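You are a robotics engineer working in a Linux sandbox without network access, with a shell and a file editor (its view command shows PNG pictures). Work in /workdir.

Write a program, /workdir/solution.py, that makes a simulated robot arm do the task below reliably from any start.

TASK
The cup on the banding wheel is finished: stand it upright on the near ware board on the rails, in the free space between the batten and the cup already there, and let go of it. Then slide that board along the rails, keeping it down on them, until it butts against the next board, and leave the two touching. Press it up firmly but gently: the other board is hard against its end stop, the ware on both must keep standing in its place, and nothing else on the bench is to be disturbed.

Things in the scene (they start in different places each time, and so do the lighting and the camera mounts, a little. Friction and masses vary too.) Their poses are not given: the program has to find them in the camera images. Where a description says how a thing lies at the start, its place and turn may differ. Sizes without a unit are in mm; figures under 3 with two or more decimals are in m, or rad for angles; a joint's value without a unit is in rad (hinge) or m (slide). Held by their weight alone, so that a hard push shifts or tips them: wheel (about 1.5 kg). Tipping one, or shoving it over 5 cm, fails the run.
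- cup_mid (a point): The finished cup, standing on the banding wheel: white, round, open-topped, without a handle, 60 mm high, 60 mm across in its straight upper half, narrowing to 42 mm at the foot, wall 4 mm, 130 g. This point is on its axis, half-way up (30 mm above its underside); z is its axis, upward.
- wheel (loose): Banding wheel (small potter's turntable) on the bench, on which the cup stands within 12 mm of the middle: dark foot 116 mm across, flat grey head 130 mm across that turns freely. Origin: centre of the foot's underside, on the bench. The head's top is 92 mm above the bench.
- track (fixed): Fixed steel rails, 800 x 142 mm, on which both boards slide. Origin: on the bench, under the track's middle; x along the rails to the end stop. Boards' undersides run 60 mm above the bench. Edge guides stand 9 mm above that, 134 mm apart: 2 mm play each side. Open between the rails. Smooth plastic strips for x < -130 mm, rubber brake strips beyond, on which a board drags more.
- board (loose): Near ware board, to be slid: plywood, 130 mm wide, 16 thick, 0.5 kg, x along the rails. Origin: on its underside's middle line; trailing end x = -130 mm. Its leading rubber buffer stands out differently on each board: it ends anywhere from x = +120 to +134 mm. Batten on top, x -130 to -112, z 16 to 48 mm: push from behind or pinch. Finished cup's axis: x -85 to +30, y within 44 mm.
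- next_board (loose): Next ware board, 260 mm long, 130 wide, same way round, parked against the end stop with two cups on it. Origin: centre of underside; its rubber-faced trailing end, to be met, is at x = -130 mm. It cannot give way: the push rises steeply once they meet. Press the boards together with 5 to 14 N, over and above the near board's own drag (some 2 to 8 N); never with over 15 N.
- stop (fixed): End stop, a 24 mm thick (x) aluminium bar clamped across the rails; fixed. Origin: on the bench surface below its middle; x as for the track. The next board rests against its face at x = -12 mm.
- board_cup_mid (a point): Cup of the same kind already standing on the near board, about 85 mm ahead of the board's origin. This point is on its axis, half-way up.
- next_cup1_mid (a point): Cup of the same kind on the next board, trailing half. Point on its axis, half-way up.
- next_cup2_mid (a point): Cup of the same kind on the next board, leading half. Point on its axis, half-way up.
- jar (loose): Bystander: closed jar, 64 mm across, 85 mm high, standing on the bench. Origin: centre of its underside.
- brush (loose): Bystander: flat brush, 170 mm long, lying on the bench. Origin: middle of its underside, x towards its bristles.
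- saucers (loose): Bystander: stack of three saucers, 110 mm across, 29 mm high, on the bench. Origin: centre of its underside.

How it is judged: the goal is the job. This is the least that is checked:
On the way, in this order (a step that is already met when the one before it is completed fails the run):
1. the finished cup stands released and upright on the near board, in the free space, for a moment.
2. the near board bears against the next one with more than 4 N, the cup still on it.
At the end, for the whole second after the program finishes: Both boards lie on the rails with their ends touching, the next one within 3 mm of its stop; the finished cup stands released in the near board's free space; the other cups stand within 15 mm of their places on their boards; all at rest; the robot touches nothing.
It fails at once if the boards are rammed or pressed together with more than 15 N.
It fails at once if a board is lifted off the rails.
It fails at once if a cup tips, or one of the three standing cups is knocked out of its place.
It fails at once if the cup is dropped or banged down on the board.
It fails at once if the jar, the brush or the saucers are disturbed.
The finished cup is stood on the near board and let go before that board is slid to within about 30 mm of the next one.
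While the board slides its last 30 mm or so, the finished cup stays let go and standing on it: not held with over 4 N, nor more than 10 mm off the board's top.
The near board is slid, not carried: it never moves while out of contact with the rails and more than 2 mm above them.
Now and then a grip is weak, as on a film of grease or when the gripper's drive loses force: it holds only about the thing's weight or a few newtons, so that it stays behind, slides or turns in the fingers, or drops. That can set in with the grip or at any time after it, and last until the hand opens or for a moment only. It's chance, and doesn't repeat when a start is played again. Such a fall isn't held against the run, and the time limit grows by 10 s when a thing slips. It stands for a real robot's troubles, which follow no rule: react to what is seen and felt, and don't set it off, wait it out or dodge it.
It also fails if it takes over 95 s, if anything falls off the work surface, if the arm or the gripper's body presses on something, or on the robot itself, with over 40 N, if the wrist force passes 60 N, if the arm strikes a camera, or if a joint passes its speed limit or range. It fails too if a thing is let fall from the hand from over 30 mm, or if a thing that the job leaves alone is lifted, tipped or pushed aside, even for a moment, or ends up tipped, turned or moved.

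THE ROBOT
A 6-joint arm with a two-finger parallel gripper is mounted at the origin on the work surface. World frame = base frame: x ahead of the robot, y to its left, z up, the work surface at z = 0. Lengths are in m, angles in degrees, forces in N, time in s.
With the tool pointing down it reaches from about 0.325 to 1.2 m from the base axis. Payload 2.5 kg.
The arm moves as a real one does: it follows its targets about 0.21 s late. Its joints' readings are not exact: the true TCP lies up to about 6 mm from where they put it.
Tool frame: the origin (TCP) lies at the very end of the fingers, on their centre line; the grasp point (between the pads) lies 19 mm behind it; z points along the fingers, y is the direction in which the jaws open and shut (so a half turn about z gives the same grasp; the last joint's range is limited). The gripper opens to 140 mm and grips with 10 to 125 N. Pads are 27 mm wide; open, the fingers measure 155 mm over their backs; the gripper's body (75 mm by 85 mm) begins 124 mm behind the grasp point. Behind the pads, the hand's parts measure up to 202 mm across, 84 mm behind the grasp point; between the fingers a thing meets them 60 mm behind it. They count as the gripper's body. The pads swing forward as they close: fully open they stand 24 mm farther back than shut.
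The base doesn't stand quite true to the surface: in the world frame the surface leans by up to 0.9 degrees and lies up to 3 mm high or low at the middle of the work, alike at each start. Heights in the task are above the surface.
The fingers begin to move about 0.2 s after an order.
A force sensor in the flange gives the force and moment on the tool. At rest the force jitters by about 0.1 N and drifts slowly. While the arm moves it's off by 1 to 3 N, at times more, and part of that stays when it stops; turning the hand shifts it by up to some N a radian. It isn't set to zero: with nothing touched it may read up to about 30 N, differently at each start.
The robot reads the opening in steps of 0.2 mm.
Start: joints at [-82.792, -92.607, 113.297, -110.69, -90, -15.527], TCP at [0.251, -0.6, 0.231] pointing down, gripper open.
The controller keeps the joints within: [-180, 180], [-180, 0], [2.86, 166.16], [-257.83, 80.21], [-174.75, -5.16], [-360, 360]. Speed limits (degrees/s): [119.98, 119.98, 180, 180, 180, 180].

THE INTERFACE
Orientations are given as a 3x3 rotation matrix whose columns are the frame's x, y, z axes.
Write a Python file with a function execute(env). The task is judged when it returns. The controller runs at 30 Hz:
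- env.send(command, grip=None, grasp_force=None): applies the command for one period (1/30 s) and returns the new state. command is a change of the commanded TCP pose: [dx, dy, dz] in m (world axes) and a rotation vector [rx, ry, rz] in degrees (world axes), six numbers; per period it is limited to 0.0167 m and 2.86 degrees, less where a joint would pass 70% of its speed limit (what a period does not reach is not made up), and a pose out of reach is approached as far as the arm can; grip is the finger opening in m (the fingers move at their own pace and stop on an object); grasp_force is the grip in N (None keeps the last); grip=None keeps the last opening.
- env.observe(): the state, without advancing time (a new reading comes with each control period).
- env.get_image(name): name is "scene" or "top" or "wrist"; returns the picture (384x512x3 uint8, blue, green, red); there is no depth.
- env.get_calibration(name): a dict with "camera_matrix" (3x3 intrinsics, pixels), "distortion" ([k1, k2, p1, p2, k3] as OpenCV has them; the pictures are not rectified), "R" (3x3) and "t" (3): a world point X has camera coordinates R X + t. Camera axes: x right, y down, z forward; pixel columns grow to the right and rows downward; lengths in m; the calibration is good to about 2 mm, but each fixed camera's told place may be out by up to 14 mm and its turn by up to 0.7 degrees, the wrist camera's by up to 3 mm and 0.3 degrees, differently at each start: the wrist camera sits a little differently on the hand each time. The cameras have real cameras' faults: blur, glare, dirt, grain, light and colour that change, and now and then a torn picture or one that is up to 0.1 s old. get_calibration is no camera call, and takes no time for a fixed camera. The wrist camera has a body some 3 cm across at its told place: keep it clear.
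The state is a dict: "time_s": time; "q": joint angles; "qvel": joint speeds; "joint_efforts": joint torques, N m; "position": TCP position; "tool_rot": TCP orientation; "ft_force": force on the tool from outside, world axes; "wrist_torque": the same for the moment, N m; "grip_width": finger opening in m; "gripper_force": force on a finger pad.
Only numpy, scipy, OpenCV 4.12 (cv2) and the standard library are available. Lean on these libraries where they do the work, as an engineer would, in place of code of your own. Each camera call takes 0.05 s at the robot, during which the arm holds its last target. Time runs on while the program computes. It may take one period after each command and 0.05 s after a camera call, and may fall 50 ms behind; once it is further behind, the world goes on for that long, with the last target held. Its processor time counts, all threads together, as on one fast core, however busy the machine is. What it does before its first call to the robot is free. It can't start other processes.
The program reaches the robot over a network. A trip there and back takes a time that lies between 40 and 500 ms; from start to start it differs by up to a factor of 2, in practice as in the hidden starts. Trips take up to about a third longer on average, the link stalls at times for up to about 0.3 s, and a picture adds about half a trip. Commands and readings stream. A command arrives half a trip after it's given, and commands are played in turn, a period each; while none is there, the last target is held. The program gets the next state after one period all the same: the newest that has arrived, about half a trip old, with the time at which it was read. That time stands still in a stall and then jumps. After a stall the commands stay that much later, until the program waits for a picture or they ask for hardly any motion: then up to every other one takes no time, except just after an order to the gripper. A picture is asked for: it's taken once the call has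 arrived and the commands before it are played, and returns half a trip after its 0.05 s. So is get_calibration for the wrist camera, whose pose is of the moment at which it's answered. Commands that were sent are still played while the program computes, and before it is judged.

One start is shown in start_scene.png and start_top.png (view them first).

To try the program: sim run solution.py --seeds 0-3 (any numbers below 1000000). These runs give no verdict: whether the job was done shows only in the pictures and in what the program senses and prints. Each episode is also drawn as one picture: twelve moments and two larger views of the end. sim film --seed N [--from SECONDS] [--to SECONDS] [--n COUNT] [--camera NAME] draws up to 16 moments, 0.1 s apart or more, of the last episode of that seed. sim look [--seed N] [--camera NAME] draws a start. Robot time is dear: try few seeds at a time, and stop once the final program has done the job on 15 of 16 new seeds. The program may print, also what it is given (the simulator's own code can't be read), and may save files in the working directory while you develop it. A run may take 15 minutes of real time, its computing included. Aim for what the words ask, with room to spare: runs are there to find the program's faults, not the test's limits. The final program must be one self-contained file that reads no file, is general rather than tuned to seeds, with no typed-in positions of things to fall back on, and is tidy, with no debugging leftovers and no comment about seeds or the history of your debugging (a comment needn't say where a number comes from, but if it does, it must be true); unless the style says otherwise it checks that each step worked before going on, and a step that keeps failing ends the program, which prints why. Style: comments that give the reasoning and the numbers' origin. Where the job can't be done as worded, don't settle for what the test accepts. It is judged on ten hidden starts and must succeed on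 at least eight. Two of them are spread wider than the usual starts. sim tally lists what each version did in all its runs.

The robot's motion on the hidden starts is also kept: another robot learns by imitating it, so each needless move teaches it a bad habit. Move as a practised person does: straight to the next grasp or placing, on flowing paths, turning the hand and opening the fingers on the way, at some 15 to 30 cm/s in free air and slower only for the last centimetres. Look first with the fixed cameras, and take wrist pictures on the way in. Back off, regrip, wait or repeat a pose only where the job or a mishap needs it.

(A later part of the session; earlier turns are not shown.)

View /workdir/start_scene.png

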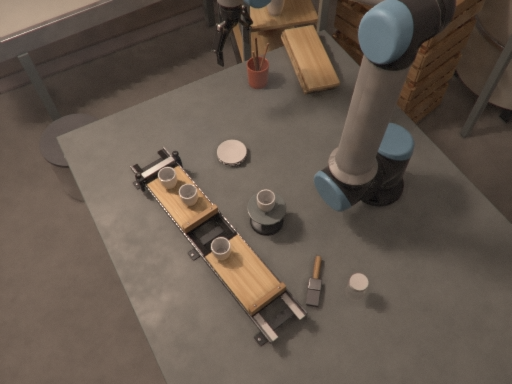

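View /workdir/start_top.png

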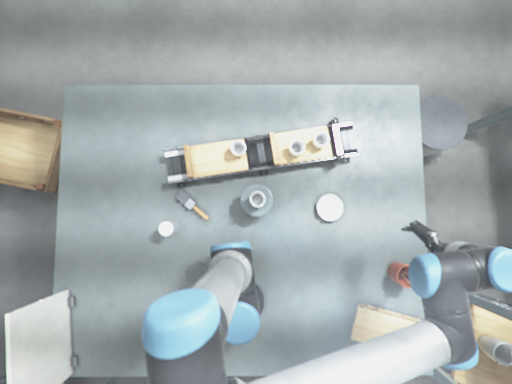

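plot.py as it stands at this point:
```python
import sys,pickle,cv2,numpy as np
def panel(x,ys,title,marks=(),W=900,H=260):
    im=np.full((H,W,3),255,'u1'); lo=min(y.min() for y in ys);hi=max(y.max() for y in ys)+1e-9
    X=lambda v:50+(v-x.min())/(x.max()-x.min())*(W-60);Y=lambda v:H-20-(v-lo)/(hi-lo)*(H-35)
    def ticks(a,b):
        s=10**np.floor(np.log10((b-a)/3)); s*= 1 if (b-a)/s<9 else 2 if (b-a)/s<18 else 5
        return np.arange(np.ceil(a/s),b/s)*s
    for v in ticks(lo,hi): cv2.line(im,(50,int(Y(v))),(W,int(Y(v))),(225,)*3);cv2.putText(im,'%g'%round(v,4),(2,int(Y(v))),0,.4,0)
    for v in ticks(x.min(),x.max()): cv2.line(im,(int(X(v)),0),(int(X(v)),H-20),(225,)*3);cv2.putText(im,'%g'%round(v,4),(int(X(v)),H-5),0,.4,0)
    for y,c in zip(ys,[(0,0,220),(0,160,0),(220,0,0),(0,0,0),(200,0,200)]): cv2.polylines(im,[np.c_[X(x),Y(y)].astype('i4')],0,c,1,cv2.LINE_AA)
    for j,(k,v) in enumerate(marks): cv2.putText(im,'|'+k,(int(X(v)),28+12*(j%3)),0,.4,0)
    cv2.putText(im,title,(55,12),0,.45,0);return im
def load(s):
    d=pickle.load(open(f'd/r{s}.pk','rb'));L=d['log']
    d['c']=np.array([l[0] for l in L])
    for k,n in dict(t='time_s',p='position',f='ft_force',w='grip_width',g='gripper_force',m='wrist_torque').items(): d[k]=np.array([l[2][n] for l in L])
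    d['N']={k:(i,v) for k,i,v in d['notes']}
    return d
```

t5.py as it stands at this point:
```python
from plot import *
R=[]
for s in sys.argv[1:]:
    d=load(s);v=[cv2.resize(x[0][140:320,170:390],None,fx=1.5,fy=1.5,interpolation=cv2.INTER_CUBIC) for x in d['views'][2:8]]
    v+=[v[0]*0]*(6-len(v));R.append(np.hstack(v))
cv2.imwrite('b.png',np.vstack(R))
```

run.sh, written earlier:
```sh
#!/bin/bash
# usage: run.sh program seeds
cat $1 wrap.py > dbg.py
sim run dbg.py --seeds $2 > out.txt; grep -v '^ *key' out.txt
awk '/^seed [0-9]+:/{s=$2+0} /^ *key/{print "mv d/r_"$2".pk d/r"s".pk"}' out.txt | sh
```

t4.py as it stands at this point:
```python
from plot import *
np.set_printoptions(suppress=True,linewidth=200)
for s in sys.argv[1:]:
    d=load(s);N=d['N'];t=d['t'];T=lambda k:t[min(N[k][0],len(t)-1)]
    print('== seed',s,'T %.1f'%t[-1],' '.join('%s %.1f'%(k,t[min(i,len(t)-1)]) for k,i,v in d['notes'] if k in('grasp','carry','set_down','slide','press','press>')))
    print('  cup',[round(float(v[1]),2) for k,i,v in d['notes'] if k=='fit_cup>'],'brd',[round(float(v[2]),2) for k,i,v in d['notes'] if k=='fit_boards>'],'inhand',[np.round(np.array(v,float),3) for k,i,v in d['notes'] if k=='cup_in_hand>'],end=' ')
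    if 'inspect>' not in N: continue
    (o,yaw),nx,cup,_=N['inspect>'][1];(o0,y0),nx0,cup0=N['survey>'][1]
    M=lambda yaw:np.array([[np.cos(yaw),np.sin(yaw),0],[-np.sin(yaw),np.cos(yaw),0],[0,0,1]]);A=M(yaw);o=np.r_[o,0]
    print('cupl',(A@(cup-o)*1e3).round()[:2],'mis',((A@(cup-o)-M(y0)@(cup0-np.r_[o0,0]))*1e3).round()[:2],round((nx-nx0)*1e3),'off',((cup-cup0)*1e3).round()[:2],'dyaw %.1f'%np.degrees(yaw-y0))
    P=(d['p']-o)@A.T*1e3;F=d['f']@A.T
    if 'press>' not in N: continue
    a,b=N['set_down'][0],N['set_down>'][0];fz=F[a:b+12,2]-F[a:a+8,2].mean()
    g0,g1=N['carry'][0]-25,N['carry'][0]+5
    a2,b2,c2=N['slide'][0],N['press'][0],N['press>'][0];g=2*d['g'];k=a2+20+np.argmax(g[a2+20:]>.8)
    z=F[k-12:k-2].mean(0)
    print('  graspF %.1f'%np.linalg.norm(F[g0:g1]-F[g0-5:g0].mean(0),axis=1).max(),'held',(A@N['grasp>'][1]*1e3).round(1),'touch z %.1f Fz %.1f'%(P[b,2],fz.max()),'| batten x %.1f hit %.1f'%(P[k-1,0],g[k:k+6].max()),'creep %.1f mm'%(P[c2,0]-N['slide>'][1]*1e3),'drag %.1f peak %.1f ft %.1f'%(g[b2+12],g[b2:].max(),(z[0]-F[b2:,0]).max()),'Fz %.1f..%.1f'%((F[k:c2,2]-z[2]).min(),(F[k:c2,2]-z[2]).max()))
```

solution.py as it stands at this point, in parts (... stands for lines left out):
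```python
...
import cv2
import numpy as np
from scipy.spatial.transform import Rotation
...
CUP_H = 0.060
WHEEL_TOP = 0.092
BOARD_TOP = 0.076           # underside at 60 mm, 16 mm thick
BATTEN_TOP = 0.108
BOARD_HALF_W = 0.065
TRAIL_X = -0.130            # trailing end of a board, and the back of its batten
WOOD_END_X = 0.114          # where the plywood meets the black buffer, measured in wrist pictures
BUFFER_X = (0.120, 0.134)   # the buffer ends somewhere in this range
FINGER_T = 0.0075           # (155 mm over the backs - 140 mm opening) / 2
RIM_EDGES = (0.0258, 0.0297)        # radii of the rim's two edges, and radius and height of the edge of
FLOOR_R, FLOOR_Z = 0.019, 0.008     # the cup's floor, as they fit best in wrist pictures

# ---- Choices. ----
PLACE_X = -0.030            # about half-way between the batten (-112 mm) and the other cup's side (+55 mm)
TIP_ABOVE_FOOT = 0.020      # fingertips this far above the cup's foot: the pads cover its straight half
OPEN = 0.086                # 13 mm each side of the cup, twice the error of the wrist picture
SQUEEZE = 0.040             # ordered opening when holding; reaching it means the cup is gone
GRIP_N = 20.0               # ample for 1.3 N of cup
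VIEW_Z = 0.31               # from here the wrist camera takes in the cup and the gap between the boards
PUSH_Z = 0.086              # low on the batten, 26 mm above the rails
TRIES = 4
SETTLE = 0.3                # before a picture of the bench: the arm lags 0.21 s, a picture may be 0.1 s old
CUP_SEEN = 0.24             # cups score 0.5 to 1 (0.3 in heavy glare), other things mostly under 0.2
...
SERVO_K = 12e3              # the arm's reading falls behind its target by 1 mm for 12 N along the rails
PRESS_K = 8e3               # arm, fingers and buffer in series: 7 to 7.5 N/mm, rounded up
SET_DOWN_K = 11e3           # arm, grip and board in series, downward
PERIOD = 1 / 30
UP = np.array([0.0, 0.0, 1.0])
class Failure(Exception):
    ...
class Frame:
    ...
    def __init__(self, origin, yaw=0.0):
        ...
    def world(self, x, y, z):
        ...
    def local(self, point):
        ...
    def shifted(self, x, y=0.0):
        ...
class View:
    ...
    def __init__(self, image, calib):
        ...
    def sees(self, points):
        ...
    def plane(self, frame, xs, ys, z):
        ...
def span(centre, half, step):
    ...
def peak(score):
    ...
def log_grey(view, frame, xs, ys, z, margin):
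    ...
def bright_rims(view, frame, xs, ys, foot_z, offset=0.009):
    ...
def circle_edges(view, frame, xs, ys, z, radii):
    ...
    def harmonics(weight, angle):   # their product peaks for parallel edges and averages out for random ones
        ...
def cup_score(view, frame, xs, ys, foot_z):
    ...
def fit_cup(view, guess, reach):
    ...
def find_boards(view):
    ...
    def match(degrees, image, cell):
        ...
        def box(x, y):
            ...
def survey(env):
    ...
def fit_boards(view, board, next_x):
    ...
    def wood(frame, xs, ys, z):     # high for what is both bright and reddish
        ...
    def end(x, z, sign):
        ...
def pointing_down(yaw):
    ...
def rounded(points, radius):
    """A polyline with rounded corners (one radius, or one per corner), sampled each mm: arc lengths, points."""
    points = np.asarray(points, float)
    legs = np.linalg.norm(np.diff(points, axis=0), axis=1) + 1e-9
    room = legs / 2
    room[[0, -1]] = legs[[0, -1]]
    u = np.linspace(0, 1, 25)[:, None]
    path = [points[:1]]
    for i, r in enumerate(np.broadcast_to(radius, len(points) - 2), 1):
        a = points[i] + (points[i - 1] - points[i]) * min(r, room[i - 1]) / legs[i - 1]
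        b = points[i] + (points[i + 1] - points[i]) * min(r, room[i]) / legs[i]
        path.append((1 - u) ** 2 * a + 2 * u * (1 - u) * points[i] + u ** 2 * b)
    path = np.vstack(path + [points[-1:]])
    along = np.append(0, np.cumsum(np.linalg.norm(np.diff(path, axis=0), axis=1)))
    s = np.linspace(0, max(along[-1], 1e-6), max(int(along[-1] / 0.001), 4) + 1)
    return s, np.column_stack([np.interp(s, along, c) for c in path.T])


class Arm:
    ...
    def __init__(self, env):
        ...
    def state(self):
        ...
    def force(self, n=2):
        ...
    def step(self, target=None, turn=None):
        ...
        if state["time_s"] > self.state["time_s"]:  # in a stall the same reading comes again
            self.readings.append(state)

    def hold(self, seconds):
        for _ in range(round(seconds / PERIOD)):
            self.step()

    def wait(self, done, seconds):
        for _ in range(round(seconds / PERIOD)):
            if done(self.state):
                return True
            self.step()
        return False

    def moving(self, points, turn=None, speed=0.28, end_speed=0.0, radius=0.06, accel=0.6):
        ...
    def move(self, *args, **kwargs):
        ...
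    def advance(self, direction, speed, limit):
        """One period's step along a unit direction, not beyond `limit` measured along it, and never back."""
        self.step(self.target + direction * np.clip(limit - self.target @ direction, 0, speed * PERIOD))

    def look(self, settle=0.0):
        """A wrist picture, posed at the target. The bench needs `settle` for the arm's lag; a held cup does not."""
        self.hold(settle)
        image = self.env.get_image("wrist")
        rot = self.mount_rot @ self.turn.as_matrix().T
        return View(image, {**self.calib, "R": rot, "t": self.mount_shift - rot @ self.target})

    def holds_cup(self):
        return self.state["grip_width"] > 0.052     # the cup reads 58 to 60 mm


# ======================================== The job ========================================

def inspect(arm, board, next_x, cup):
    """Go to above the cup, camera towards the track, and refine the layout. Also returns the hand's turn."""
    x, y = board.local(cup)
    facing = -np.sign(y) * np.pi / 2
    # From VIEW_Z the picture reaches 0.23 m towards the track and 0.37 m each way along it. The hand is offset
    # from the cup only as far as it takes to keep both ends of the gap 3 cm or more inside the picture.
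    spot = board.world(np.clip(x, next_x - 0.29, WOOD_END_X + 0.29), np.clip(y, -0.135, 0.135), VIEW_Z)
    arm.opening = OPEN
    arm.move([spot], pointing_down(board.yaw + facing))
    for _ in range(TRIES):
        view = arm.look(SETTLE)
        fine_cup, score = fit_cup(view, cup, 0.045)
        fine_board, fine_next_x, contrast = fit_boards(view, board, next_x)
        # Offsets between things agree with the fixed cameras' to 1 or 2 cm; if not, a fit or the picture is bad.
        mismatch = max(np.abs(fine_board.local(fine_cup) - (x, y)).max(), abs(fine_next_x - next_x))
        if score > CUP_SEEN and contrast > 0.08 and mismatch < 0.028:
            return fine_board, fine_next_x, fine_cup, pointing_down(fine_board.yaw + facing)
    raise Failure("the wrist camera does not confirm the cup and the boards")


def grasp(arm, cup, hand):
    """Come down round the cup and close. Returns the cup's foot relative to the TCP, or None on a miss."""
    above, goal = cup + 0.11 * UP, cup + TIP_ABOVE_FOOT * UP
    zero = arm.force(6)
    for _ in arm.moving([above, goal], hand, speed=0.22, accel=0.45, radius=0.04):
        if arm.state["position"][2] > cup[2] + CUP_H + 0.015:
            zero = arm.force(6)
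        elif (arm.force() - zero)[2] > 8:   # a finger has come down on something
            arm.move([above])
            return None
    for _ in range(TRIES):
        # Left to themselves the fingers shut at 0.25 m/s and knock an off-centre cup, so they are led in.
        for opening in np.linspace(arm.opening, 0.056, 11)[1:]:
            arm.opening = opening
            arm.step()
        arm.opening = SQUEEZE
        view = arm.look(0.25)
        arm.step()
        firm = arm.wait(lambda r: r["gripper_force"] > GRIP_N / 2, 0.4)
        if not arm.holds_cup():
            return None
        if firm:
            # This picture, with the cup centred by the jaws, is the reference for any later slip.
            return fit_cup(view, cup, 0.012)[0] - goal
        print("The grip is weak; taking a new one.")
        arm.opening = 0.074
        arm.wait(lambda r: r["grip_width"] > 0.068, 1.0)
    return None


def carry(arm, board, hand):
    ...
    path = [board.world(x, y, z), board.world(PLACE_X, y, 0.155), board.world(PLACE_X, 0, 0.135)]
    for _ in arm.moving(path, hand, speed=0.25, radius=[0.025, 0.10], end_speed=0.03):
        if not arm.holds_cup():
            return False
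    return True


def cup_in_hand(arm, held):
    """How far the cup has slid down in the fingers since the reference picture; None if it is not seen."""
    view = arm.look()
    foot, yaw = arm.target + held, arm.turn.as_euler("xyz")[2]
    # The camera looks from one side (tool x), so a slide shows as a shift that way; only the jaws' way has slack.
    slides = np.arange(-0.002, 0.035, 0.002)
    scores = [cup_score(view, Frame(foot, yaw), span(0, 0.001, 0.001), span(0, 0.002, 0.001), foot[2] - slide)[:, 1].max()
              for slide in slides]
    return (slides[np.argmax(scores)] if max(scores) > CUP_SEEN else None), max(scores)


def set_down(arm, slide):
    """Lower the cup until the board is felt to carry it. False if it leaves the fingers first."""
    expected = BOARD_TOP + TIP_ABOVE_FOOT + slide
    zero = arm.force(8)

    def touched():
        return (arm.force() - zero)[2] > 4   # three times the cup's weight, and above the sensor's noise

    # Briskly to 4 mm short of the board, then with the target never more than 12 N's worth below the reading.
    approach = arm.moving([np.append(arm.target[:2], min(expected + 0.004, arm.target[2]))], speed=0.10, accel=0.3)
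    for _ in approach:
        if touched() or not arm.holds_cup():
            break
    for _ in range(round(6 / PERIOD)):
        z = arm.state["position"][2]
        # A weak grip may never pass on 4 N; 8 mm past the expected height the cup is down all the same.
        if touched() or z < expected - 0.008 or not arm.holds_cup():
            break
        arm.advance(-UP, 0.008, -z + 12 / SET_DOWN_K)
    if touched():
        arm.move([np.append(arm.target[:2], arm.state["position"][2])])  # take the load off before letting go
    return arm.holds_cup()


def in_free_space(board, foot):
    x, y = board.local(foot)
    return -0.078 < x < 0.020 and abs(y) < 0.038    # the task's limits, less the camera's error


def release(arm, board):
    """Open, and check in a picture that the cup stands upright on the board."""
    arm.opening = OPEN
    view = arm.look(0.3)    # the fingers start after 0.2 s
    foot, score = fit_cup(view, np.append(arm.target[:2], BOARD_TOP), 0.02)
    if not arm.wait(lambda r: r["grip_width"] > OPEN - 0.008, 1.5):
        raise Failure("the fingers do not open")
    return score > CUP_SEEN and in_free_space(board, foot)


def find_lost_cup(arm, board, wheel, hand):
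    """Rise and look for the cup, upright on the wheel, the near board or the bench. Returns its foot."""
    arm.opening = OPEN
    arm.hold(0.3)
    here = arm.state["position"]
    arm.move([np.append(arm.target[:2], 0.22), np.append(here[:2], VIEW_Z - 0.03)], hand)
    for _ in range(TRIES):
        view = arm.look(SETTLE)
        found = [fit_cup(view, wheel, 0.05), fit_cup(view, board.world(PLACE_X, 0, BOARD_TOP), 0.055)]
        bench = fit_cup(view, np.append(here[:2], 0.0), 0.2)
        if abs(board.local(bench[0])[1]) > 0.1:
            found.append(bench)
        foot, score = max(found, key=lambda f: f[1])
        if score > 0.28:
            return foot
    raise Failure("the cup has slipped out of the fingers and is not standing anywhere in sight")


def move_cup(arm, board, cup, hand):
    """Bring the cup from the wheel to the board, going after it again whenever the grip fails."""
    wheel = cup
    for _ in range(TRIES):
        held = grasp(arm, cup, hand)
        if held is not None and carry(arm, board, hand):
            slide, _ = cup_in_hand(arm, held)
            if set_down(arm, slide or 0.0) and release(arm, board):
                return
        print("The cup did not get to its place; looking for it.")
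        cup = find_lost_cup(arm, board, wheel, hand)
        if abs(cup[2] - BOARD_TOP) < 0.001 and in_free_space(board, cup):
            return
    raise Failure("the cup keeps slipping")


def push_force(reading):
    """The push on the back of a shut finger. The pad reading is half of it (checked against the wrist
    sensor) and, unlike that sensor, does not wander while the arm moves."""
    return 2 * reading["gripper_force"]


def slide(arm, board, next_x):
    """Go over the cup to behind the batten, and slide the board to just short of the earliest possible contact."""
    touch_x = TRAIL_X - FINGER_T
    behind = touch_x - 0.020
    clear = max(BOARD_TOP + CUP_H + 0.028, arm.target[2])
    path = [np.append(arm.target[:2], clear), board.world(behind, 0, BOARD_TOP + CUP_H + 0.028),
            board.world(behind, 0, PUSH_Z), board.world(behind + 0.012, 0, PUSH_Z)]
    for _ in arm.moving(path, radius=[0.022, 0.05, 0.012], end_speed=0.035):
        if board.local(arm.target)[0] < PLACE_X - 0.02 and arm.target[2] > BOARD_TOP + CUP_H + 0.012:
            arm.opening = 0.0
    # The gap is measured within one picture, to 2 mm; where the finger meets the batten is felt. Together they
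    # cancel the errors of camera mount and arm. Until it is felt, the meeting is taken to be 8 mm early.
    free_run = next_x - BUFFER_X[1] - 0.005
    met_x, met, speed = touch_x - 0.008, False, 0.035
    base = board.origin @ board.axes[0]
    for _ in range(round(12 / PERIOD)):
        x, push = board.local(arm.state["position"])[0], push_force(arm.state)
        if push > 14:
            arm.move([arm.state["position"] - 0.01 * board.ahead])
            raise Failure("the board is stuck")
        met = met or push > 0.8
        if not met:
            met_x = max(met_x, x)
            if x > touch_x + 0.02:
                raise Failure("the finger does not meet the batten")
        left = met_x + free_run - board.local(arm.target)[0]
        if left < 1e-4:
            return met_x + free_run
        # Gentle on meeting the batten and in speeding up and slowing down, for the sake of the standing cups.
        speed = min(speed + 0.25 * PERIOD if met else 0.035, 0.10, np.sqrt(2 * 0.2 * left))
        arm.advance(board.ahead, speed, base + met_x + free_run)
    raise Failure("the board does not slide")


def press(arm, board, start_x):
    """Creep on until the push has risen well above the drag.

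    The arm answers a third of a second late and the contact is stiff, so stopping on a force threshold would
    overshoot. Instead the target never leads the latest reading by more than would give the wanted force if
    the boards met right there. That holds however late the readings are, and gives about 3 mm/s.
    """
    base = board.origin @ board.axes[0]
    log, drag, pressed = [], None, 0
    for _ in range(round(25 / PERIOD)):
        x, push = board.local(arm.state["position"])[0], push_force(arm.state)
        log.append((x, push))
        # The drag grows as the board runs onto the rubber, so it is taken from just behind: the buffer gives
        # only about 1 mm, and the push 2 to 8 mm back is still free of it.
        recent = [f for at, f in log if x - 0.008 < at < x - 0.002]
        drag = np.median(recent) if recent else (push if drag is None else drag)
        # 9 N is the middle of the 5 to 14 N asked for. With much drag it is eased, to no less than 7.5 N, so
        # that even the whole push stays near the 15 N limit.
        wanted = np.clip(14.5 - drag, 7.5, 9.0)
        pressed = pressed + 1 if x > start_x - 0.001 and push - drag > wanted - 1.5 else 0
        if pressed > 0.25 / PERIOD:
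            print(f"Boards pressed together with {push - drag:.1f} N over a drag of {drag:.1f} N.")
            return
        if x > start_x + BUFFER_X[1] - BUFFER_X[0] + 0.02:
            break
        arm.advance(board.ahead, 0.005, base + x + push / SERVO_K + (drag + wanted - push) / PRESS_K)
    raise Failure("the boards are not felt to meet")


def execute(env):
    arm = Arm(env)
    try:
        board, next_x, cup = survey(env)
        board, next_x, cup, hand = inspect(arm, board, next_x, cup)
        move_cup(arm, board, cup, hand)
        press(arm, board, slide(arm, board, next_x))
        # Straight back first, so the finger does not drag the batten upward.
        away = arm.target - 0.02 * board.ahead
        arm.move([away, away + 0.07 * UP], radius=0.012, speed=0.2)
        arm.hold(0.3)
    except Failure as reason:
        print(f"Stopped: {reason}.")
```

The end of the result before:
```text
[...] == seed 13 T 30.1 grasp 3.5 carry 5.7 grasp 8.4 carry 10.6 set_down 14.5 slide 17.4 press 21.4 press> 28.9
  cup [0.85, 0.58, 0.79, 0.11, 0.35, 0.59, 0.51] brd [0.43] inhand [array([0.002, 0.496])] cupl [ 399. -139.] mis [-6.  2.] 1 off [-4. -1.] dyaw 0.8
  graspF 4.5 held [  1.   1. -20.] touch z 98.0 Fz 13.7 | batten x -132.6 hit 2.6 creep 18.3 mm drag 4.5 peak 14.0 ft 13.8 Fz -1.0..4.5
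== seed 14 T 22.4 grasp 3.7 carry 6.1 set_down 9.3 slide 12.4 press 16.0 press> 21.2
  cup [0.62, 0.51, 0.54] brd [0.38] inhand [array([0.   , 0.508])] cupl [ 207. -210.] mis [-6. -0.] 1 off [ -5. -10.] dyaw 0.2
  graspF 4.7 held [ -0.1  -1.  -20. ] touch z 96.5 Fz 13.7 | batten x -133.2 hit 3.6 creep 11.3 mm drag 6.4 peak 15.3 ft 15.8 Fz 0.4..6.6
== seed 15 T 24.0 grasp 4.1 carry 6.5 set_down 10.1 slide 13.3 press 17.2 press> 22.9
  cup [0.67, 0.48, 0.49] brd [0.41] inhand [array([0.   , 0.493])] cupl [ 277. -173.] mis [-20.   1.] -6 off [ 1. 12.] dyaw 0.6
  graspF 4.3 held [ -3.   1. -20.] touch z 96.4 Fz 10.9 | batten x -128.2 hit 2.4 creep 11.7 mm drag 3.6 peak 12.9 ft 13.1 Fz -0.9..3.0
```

```bash
cd /workdir; cat > t9.py <<'E'
from plot import *
d=load(sys.argv[1]);t=d['t'];k=(t>float(sys.argv[2]))&(t<float(sys.argv[3]));mk=[(a,t[min(i,len(t)-1)]) for a,i,v in d['notes'] if a in('grasp','carry','set_down','slide','press')]
sp=np.r_[0,np.linalg.norm(np.diff(d['c'],axis=0),axis=1)]*30
cv2.imwrite('a.png',np.vstack([panel(t[k],[*(d['f']-d['f'][100])[k].T],'F',mk,1500,200),panel(t[k],[d['w'][k]*1e3,d['g'][k]],'g',mk,1500,200),panel(t[k],[d['c'][k,2],d['p'][k,2]],'z',mk,1500,200),panel(t[k],[sp[k]],'cmd speed',mk,1500,200)]))
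E
python3 t9.py 13 0 32; python3 t5.py 13; sim film --seed 13 --from 5.5 --to 8.5 --n 12 --camera wrist
```

View /workdir/a.png

```text
picture: /workdir/pics/part_0_13.png
```

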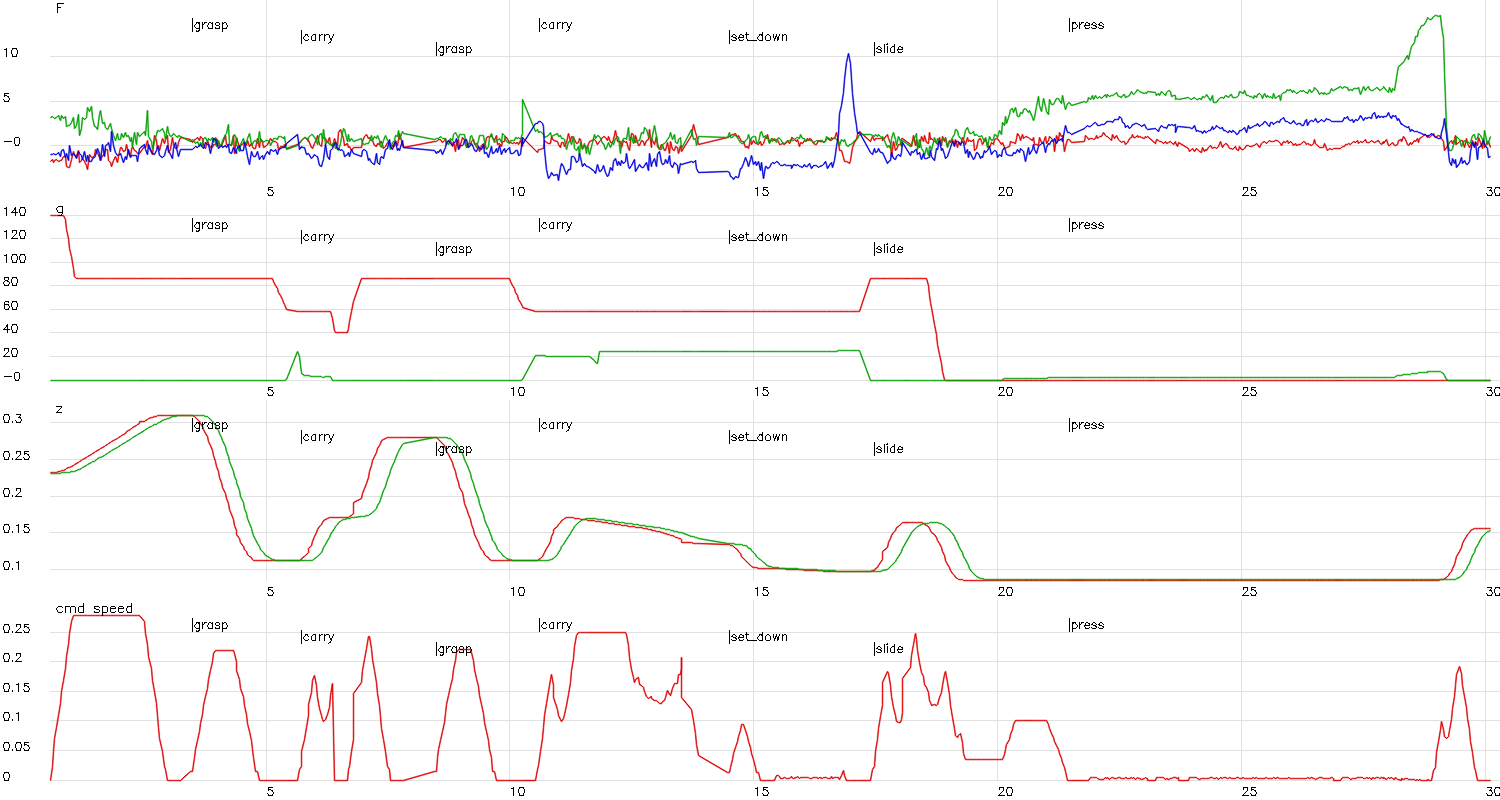

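```bash
cd /workdir; python3 - <<'E'
s=open('solution.py').read()
def R(a,b):
    global s
    assert s.count(a)==1,a
    s=s.replace(a,b)
R("np.linspace(0, 1, 25)[:, None]","np.linspace(0, 1, 600)[:, None]")
R("fine_board, fine_next_x, contrast = fit_boards(view, board, next_x)","""# The fixed cameras' offset, now known at the cup, holds for the boards too.
        fine_board, fine_next_x, contrast = fit_boards(view, Frame(board.origin + (fine_cup - cup)[:2], board.yaw), next_x)""")
R("mismatch < 0.028","mismatch < 0.03")
R('''    def holds_cup(self):
        return self.state["grip_width"] > 0.052     # the cup reads 58 to 60 mm
''','''    def holds_cup(self):
        return self.state["grip_width"] > 0.052     # the cup reads 58 to 60 mm

    def grips_firmly(self):
        return self.state["gripper_force"] > GRIP_N / 2
''')
R('''    def wait(self, done, seconds):
        for _ in range(round(seconds / PERIOD)):
            if done(self.state):''','''    def wait(self, done, seconds):
        for _ in range(round(seconds / PERIOD)):
            if done():''')
a=s.index('def grasp(');b=s.index('def cup_in_hand(')
s=s[:a]+'''def reach(arm, cup, hand):
    """Come down with a finger each side of the cup. False if one lands on something."""
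    above = cup + 0.11 * UP
    zero = arm.force(6)
    for _ in arm.moving([above, cup + TIP_ABOVE_FOOT * UP], hand, speed=0.22, accel=0.45, radius=0.04):
        if arm.state["position"][2] > cup[2] + CUP_H + 0.035:
            zero = arm.force(6)
        elif (arm.force() - zero)[2] > 8:   # in motion the sensor alone is out by up to 3 N
            arm.move([above])
            return False
    return True


def grasp(arm, cup):
    """Close on the cup. Returns its foot relative to the TCP, as the reference for any later slip."""
    # Left to themselves the fingers shut at 0.25 m/s and knock an off-centre cup, so they are led in.
    for opening in np.linspace(arm.opening, 0.056, 11)[1:]:
        arm.opening = opening
        arm.step()
    arm.opening = SQUEEZE
    foot, _ = fit_cup(arm.look(0.25), cup, 0.012)
    arm.step()
    arm.wait(arm.grips_firmly, 0.4)
    return foot - arm.target


def carry(arm, cup, board, hand):
    """Grip the cup and take it to above its place. Returns the reference from grasp(), or None if it is lost."""
    low = arm.target
    x, y = board.local(low)
    # Straight up for the 40 mm by which the fingers overlap the cup, so that one which stays behind is not swept
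    # over; then beside the track and in from the side, so that it never hangs over the other ware. It arrives
    # 39 mm above the board: room for as much as it can slide without dropping out.
    path = [board.world(x, y, max(low[2] + 0.06, 0.16)), board.world(PLACE_X, y, 0.155), board.world(PLACE_X, 0, 0.135)]
    for _ in range(TRIES):
        held = grasp(arm, cup)
        for _ in arm.moving(path, hand, speed=0.25, radius=[0.025, 0.10], end_speed=0.03):
            if not arm.holds_cup():
                return None
            if not arm.grips_firmly() and arm.target[2] < low[2] + 0.03:
                break
        else:
            return held
        # Felt this early, the fingers are still round the cup: better a new grip than a drop on the way.
        print("The grip is weak; taking a new one.")
        arm.move([low])
        arm.opening = 0.074
        arm.wait(lambda: arm.state["grip_width"] > 0.068, 1.0)
    raise Failure("the gripper does not grip firmly")


'''+s[b:]
R("return (slides[np.argmax(scores)] if max(scores) > CUP_SEEN else None), max(scores)","return slides[np.argmax(scores)] if max(scores) > CUP_SEEN else None")
a=s.index('def set_down(');b=s.index('def in_free_space(')
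s=s[:a]+'''def set_down(arm, slid):
    """Lower the cup until the board is felt to carry it. False if it leaves the fingers first."""
    # If it is not known how far the cup has slid, the careful part starts 2 cm higher and may go all the way.
    nominal = BOARD_TOP + TIP_ABOVE_FOOT
    highest, lowest = nominal + (0.02 if slid is None else slid), nominal + (slid or 0.0)
    zero = arm.force(8)

    def touched():
        return (arm.force() - zero)[2] > 4   # three times the cup's weight, and above the sensor's noise

    # Briskly to 4 mm short of the board, then with the target never more than 12 N's worth below the reading.
    for _ in arm.moving([np.append(arm.target[:2], min(highest + 0.004, arm.target[2]))], speed=0.10, accel=0.3):
        if touched() or not arm.holds_cup():
            break
    for _ in range(round(12 / PERIOD)):
        z = arm.state["position"][2]
        # A weak grip may never pass on 4 N; 6 mm past the expected height the cup is down all the same.
        if touched() or z < lowest - 0.006 or not arm.holds_cup():
            break
        arm.advance(-UP, 0.008, -z + 12 / SET_DOWN_K)
    if touched():
        arm.move([np.append(arm.target[:2], arm.state["position"][2])])  # take the load off before letting go
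    return arm.holds_cup()


'''+s[b:]
R('lambda r: r["grip_width"] > OPEN - 0.008','lambda: arm.state["grip_width"] > OPEN - 0.008')
R('''        held = grasp(arm, cup, hand)
        if held is not None and carry(arm, board, hand):
            slide, _ = cup_in_hand(arm, held)
            if set_down(arm, slide or 0.0) and release(arm, board):
                return
''','''        held = carry(arm, cup, board, hand) if reach(arm, cup, hand) else None
        if held is not None and set_down(arm, cup_in_hand(arm, held)) and release(arm, board):
            return
''')
open('solution.py','w').write(s)
E
cat > drop.py <<'E'

_carry=carry;_n=[0]
def carry(arm,cup,board,hand):
    _n[0]+=1
    if _n[0]>1: return _carry(arm,cup,board,hand)
    st=arm.step; k=[0]; at=int(15+(abs(cup[0])*1e5)%50); print('drop at',at)
    def step(*a,**kw):
        if arm.target[2]>cup[2]+.0201 or k[0]:
            k[0]+=1
            arm.opening=.063 if at<=k[0]<at+5 else SQUEEZE
        st(*a,**kw)
    arm.step=step
    try: return _carry(arm,cup,board,hand)
    finally: arm.step=st
E
cat solution.py drop.py > vd.py; ./run.sh vd.py 4-7
```

```text
seed 4: ran (25.13 s, 0.33 s of it while the program computed)
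  peaks (forces smoothed over 0.04 s; joint_speed as a share of its limit): {'wrist_N': 15.07, 'joint_speed': 0.29}
  printed:
    drop at 53
    Boards pressed together with 8.6 N over a drag of 6.0 N.
seed 5: ran (14.77 s, 2.2 s of it while the program computed)
  peaks (forces smoothed over 0.04 s; joint_speed as a share of its limit): {'wrist_N': 5.18, 'joint_speed': 0.29}
  printed:
    drop at 36
    The cup did not get to its place; looking for it.
    Stopped: the cup has slipped out of the fingers and is not standing anywhere in sight.
seed 6: ran (14.35 s, 2.08 s of it while the program computed)
  peaks (forces smoothed over 0.04 s; joint_speed as a share of its limit): {'wrist_N': 5.83, 'joint_speed': 0.27}
  printed:
    drop at 18
    The cup did not get to its place; looking for it.
    Stopped: the cup has slipped out of the fingers and is not standing anywhere in sight.
seed 7: ran (14.53 s, 1.79 s of it while the program computed)
  peaks (forces smoothed over 0.04 s; joint_speed as a share of its limit): {'wrist_N': 4.83, 'joint_speed': 0.29}
  printed:
    drop at 34
    The cup did not get to its place; looking for it.
    Stopped: the cup has slipped out of the fingers and is not standing anywhere in sight.
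seed 4 drawn, picture: /workdir/pics/film_44_4.png
seed 5 drawn, picture: /workdir/pics/film_44_5.png
seed 6 drawn, picture: /workdir/pics/film_44_6.png
seed 7 drawn, picture: /workdir/pics/film_44_7.png
4 run
```

```bash
cd /workdir; python3 -c "
from plot import *
cv2.imwrite('b.png',np.vstack([np.hstack([load(s)['views'][k][0] for s in (5,6,7)]) for k in (4,-1)]))"; sim film --seed 6 --from 6.8 --to 8.4 --n 16 --camera wrist
```

View /workdir/b.png

```text
picture: /workdir/pics/part_1_6.png
```

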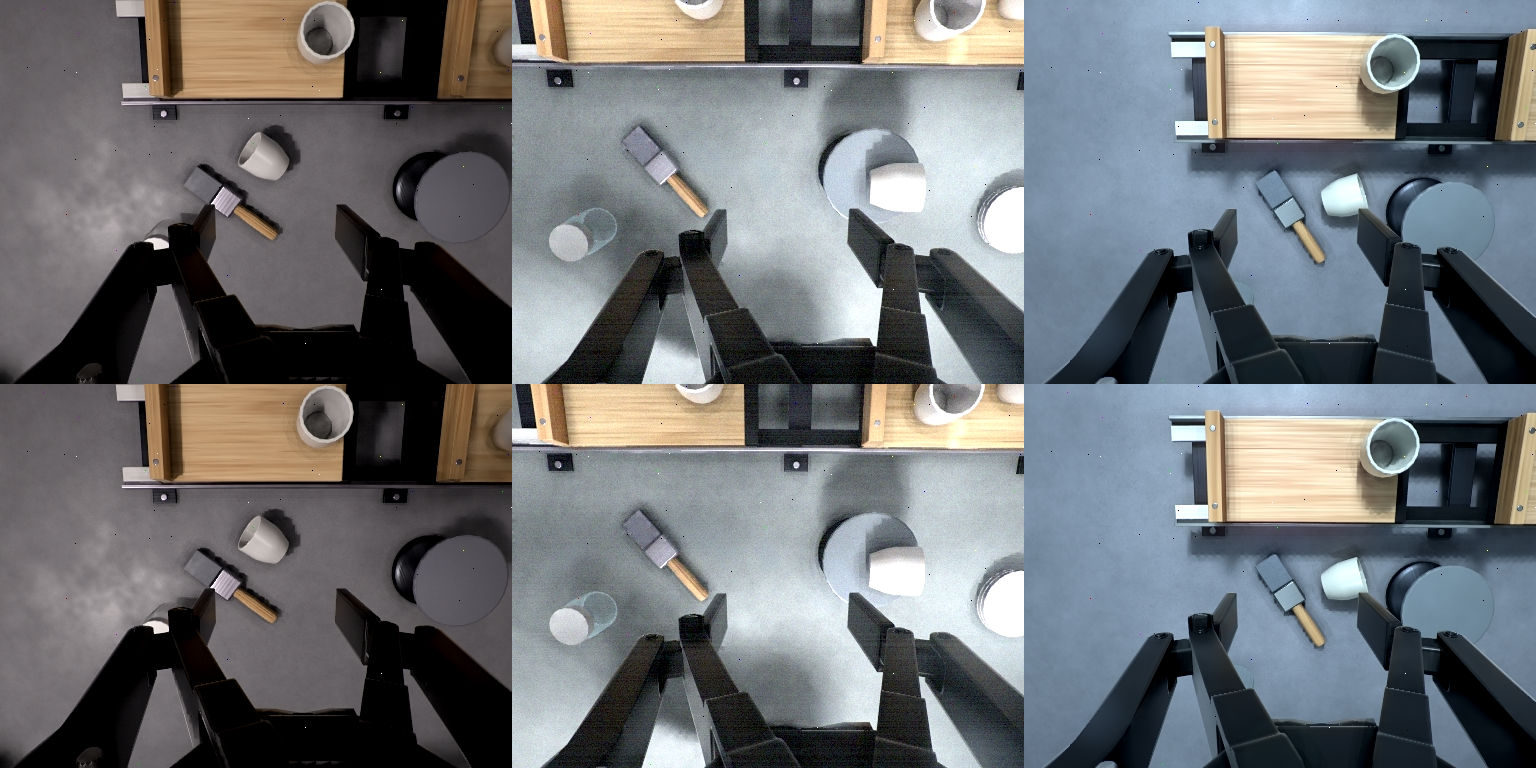

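```bash
cd /workdir; python3 - <<'E'
s=open('solution.py').read()
def R(a,b):
    global s
    assert s.count(a)==1,a
    s=s.replace(a,b)
R("speed=0.25, radius=[0.025, 0.10], end_speed=0.03)","speed=0.30, accel=0.9, radius=[0.025, 0.11], end_speed=0.03)")
a=s.index('def release(');b=s.index('def push_force(')
s=s[:a]+'''def release(arm, board):
    """Open. Returns the cup's foot if a picture shows it upright in the free space, else None."""
    arm.opening = OPEN
    view = arm.look(0.3)    # the fingers start after 0.2 s
    foot, score = fit_cup(view, np.append(arm.target[:2], BOARD_TOP), 0.02)
    arm.step()
    if not arm.wait(lambda: arm.state["grip_width"] > OPEN - 0.008, 1.5):
        raise Failure("the fingers do not open")
    return foot if score > CUP_SEEN and in_free_space(board, foot) else None


def find_lost_cup(arm, board, wheel, hand):
    """Rise and look for the cup, upright on the wheel, the near board or the bench. Returns its foot."""
    here = arm.state["position"]
    arm.opening = OPEN
    arm.hold(0.3)   # let go first, in case a finger is still on it
    arm.move([np.append(arm.target[:2], 0.22), np.append(here[:2], VIEW_Z - 0.03)], hand)
    for _ in range(2):
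        view = arm.look(SETTLE)
        found = [fit_cup(view, wheel, 0.05), fit_cup(view, board.world(-0.035, 0, BOARD_TOP), 0.06)]
        bench = fit_cup(view, np.append(here[:2], 0.0), 0.2)
        if abs(board.local(bench[0])[1]) > 0.1:     # on the track it would be one of the other cups
            found.append(bench)
        foot, score = max(found, key=lambda f: f[1])
        # There is no second opinion from the fixed cameras here, so the evidence must be clearer than usual.
        if score > 1.2 * CUP_SEEN:
            return foot
    raise Failure("the cup has slipped out of the fingers and is not standing upright anywhere in sight")


def move_cup(arm, board, cup, hand):
    """Bring the cup from the wheel to the board, going after it whenever the grip fails. Returns its foot."""
    wheel, pick = cup, hand
    for _ in range(TRIES):
        held = carry(arm, cup, board, hand) if reach(arm, cup, pick) else None
        if held is not None and set_down(arm, cup_in_hand(arm, held)):
            placed = release(arm, board)
            if placed is not None:
                return placed
        print("The cup did not get to its place; looking for it.")
        cup = find_lost_cup(arm, board, wheel, hand)
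        if cup[2] == BOARD_TOP and in_free_space(board, cup):
            return cup
        pick, to_wheel = hand, (wheel - cup)[:2]
        if cup[2] == 0.0 and np.linalg.norm(to_wheel) < 0.16:
            # Down beside the wheel, the hand must show it its narrow side (tool x), by the shorter turn.
            to_wheel = to_wheel * np.copysign(1, to_wheel @ hand.as_matrix()[:2, 0])
            pick = pointing_down(np.arctan2(to_wheel[1], to_wheel[0]))
    raise Failure("the cup keeps slipping")


'''+s[b:]
R("    return foot - arm.target\n","    return arm.turn.inv().apply(foot - arm.target)\n")
R("Returns its foot relative to the TCP, as","Returns its foot in the tool frame, as")
R("foot, yaw = arm.target + held,","foot, yaw = arm.target + arm.turn.apply(held),")
a=s.index('def press(')
s=s[:a]+'''def press(arm, board, start_x):
    """Creep on until the push has risen well above the drag. False if it never does.

    The arm answers a third of a second late and the contact is stiff, so stopping on a force threshold would
    overshoot. Instead the target never leads the latest reading by more than would give the wanted force if
    the boards met right there. That holds however late the readings are, and gives about 3 mm/s.
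    """
    log, drag, pressed = [], None, 0
    for _ in range(round(25 / PERIOD)):
        x = board.local(arm.state["position"])[0]
        push = np.array([push_force(arm.state), -arm.force() @ board.ahead])   # by the pad and by the wrist
        log.append((x, push))
        # The drag grows as the board runs onto the rubber, so it is taken from just behind: the contact gives
        # only about 1 mm, and the push 2 to 8 mm back is still free of it.
        recent = [f for at, f in log if x - 0.008 < at < x - 0.002]
        if recent or drag is None:
            drag = np.median(recent or [push], axis=0)
        # The wrist sensor is the backstop: it counts only beyond the 3 N by which it may be out.
        rise = max(push - drag - [0.0, 3.0])
        # 9 N is about the middle of the 5 to 14 N asked for. With much drag it is eased, to no less than 7.5 N,
        # so that even the whole push stays near the 15 N limit.
        wanted = np.clip(14.0 - drag[0], 7.5, 9.0)
        pressed = pressed + 1 if rise > wanted - 1.5 else 0
        if pressed > 0.25 / PERIOD:
            print(f"Boards pressed together with {rise:.1f} N over a drag of {drag[0]:.1f} N.")
            return True
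        if x > start_x + BUFFER_X[1] - BUFFER_X[0] + 0.03:
            break
        arm.advance(board.ahead, 0.005, board.world(x + push[0] / SERVO_K + (wanted - rise) / PRESS_K, 0, 0))
    return False


def push_board(arm, board, next_x, cup):
    """Slide the board up to the next one, press, and come away; check that the cup has ridden along upright."""
    pressed = press(arm, board, slide(arm, board, next_x))
    travel = board.local(arm.target)[0] - TOUCH_X
    away = arm.target - 0.02 * board.ahead  # straight back first, so the finger does not drag the batten upward
    arm.move([away, away + 0.07 * UP], radius=0.012, speed=0.2)
    if not pressed:
        raise Failure("the boards are not felt to meet")
    if not any(fit_cup(arm.look(SETTLE), cup + travel * board.ahead, 0.025)[1] > CUP_SEEN for _ in range(2)):
        raise Failure("the boards are together, but the cup is not seen standing in its place")


def execute(env):
    arm = Arm(env)
    try:
        board, next_x, cup, hand = inspect(arm, *survey(env))
        push_board(arm, board, next_x, move_cup(arm, board, cup, hand))
        print("Done.")
    except Failure as reason:
        print(f"Stopped: {reason}.")
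'''
R('''not beyond `limit` measured along it, and never back."""
        self.step(self.target + direction * np.clip(limit - self.target @ direction, 0, speed * PERIOD))''','''not past the level of the point `limit`, and never back."""
        self.step(self.target + direction * np.clip((limit - self.target) @ direction, 0, speed * PERIOD))''')
R("-z + 12 / SET_DOWN_K)","(z - 12 / SET_DOWN_K) * UP)")
R("    base = board.origin @ board.axes[0]\n","")
R("base + met_x + free_run)","board.world(met_x + free_run, 0, 0))")
R("    touch_x = TRAIL_X - FINGER_T\n","")
s=s.replace("touch_x","TOUCH_X")
R("FINGER_T = 0.0075           # (155 mm over the backs - 140 mm opening) / 2","TOUCH_X = TRAIL_X - 0.0075  # the TCP with a shut finger, (155 - 140) / 2 mm thick, against the batten")
R('''    clear = max(BOARD_TOP + CUP_H + 0.028, arm.target[2])
    path = [np.append(arm.target[:2], clear), board.world(behind, 0, BOARD_TOP + CUP_H + 0.028),
            board.world(behind, 0, PUSH_Z), board.world(behind + 0.012, 0, PUSH_Z)]
    for _ in arm.moving(path, radius=[0.022, 0.05, 0.012], end_speed=0.035):
        if board.local(arm.target)[0] < PLACE_X - 0.02 and arm.target[2] > BOARD_TOP + CUP_H + 0.012:
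''','''    clear = BOARD_TOP + CUP_H + 0.028   # the first corner begins only when the fingertips are above the rim
    path = [np.append(arm.target[:2], max(clear, arm.target[2])), board.world(behind, 0, clear),
            board.world(behind, 0, PUSH_Z), board.world(behind + 0.012, 0, PUSH_Z)]
    for _ in arm.moving(path, radius=[0.022, 0.05, 0.012], end_speed=0.035):
        if board.local(arm.target)[0] < PLACE_X - 0.02:
''')
open('solution.py','w').write(s)
E
sed -i "s/if k in('grasp','carry',/if k in('reach','carry',/; s/g0,g1=N\['carry'\]\[0\]-25,N\['carry'\]\[0\]+5/g0,g1=N['grasp'][0],N['grasp>'][0]+5/; s/(A@N\['grasp>'\]\[1\]\*1e3)/(N['grasp>'][1]*1e3)/" t4.py; sed -i "s/'grasp','carry'/'reach','grasp','carry'/" wrap.py
./run.sh solution.py 100-107 | grep -v -e drawn -e printed; python3 t4.py $(seq 100 107); awk 'length>120{print FILENAME": "FNR}' solution.py
```

```text
seed 100: ran (23.75 s, 0.44 s of it while the program computed)
  peaks (forces smoothed over 0.04 s; joint_speed as a share of its limit): {'wrist_N': 14.84, 'joint_speed': 0.31}
    Boards pressed together with 7.8 N over a drag of 6.4 N.
    Done.
seed 101: ran (26.95 s, 0.74 s of it while the program computed)
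  peaks (forces smoothed over 0.04 s; joint_speed as a share of its limit): {'wrist_N': 13.14, 'joint_speed': 0.31}
    Boards pressed together with 8.9 N over a drag of 3.8 N.
    Done.
seed 102: ran (27.77 s, 0.38 s of it while the program computed)
  peaks (forces smoothed over 0.04 s; joint_speed as a share of its limit): {'wrist_N': 13.36, 'joint_speed': 0.38}
    Boards pressed together with 9.4 N over a drag of 3.7 N.
    Done.
seed 103: ran (26.35 s, 0.59 s of it while the program computed)
  peaks (forces smoothed over 0.04 s; joint_speed as a share of its limit): {'wrist_N': 15.48, 'joint_speed': 0.31}
    Boards pressed together with 8.4 N over a drag of 5.9 N.
    Done.
seed 104: ran (24.59 s, 0.4 s of it while the program computed)
  peaks (forces smoothed over 0.04 s; joint_speed as a share of its limit): {'wrist_N': 14.14, 'joint_speed': 0.32}
    Boards pressed together with 8.1 N over a drag of 5.8 N.
    Done.
seed 105: ran (22.07 s, 0.57 s of it while the program computed)
  peaks (forces smoothed over 0.04 s; joint_speed as a share of its limit): {'wrist_N': 16.06, 'joint_speed': 0.31}
    Boards pressed together with 8.2 N over a drag of 6.4 N.
    Done.
seed 106: ran (22.77 s, 0.41 s of it while the program computed)
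  peaks (forces smoothed over 0.04 s; joint_speed as a share of its limit): {'wrist_N': 13.98, 'joint_speed': 0.28}
    Boards pressed together with 9.0 N over a drag of 4.8 N.
    Done.
seed 107: ran (23.77 s, 0.51 s of it while the program computed)
  peaks (forces smoothed over 0.04 s; joint_speed as a share of its limit): {'wrist_N': 16.49, 'joint_speed': 0.33}
    Boards pressed together with 9.6 N over a drag of 5.2 N.
    Done.
8 run
== seed 100 T 22.2 reach 4.5 carry 5.9 set_down 8.5 slide 11.4 press 14.9 press> 21.0
  cup [1.04, 0.73, 0.63, 0.57] brd [0.47] inhand [np.float64(0.0)] cupl [   2. -127.] mis [-7.  2.] -9 off [-1. 15.] dyaw 0.2
  graspF 6.9 held [-0. -1. 20.] touch z 97.1 Fz 12.9 | batten x -134.4 hit 5.4 creep 12.2 mm drag 6.0 peak 14.5 ft 14.8 Fz -0.3..4.0
== seed 101 T 25.3 reach 4.4 carry 5.8 set_down 9.5 slide 12.7 press 16.4 press> 24.2
  cup [0.99, 0.67, 0.56, 0.62] brd [0.48] inhand [np.float64(0.0)] cupl [ 268. -179.] mis [-8.  1.] -4 off [-9.  6.] dyaw 0.2
  graspF 5.7 held [-0. -0. 20.] touch z 96.3 Fz 12.0 | batten x -132.1 hit 2.3 creep 19.4 mm drag 3.5 peak 12.9 ft 12.5 Fz -1.2..4.1
== seed 102 T 26.1 reach 3.6 carry 5.1 set_down 9.3 slide 13.5 press 17.0 press> 25.0
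  cup [0.81, 0.45, 0.54, 0.68] brd [0.48] inhand [np.float64(0.002)] cupl [ 363. -200.] mis [-15.   1.] 4 off [-4. -3.] dyaw 0.0
  graspF 5.8 held [-1. -0. 20.] touch z 96.1 Fz 12.9 | batten x -133.5 hit 2.5 creep 18.3 mm drag 3.3 peak 13.3 ft 12.7 Fz -0.4..3.3
== seed 103 T 24.8 reach 3.7 carry 5.1 set_down 8.9 slide 12.2 press 15.8 press> 23.6
  cup [0.76, 0.6, 0.61, 0.76] brd [0.47] inhand [np.float64(0.0)] cupl [ 344. -177.] mis [-10.   3.] -4 off [-2.  1.] dyaw 0.6
  graspF 5.9 held [-1.1  0.9 20. ] touch z 95.6 Fz 10.8 | batten x -133.9 hit 4.6 creep 19.7 mm drag 5.3 peak 14.6 ft 15.0 Fz -0.2..5.6
== seed 104 T 23.1 reach 3.4 carry 4.9 set_down 8.6 slide 11.7 press 15.1 press> 21.9
  cup [0.9, 0.48, 0.61, 0.64] brd [0.5] inhand [np.float64(0.0)] cupl [ 330. -210.] mis [-3.  0.] 2 off [3. 4.] dyaw 0.0
  graspF 13.0 held [ 0. -1. 20.] touch z 96.3 Fz 13.0 | batten x -132.1 hit 3.6 creep 15.2 mm drag 5.4 peak 14.0 ft 14.0 Fz -0.7..3.1
== seed 105 T 20.5 reach 4.1 carry 5.5 set_down 8.3 slide 11.1 press 15.0 press> 19.4
  cup [0.59, 0.41, 0.56, 0.26] brd [0.36] inhand [np.float64(0.0)] cupl [  97. -146.] mis [-11.   1.] -8 off [-6. -1.] dyaw 1.0
  graspF 12.0 held [-0.2  2.  20. ] touch z 96.8 Fz 13.9 | batten x -135.6 hit 3.2 creep 9.2 mm drag 5.9 peak 15.1 ft 15.5 Fz 0.0..6.7
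== seed 106 T 21.2 reach 4.3 carry 5.7 set_down 8.7 slide 11.7 press 15.1 press> 20.0
  cup [0.82, 0.56, 0.52, 0.6] brd [0.43] inhand [np.float64(0.0)] cupl [ 117. -170.] mis [-3.  4.] -6 off [ 0. 12.] dyaw 0.0
  graspF 4.4 held [-2.  -0.1 20. ] touch z 96.9 Fz 12.2 | batten x -131.8 hit 5.5 creep 10.0 mm drag 4.5 peak 13.8 ft 14.1 Fz -1.8..3.4
== seed 107 T 22.2 reach 4.4 carry 5.8 set_down 8.5 slide 11.2 press 15.2 press> 21.0
  cup [0.9, 0.52, 0.57, 0.57] brd [0.49] inhand [np.float64(0.0)] cupl [  11. -147.] mis [-1.  3.] -1 off [-5. 16.] dyaw 0.6
  graspF 14.1 held [-2.  -0.2 20. ] touch z 97.1 Fz 13.2 | batten x -130.9 hit 2.4 creep 15.6 mm drag 4.8 peak 15.1 ft 14.7 Fz -0.8..7.2
solution.py: 383
solution.py: 448
```

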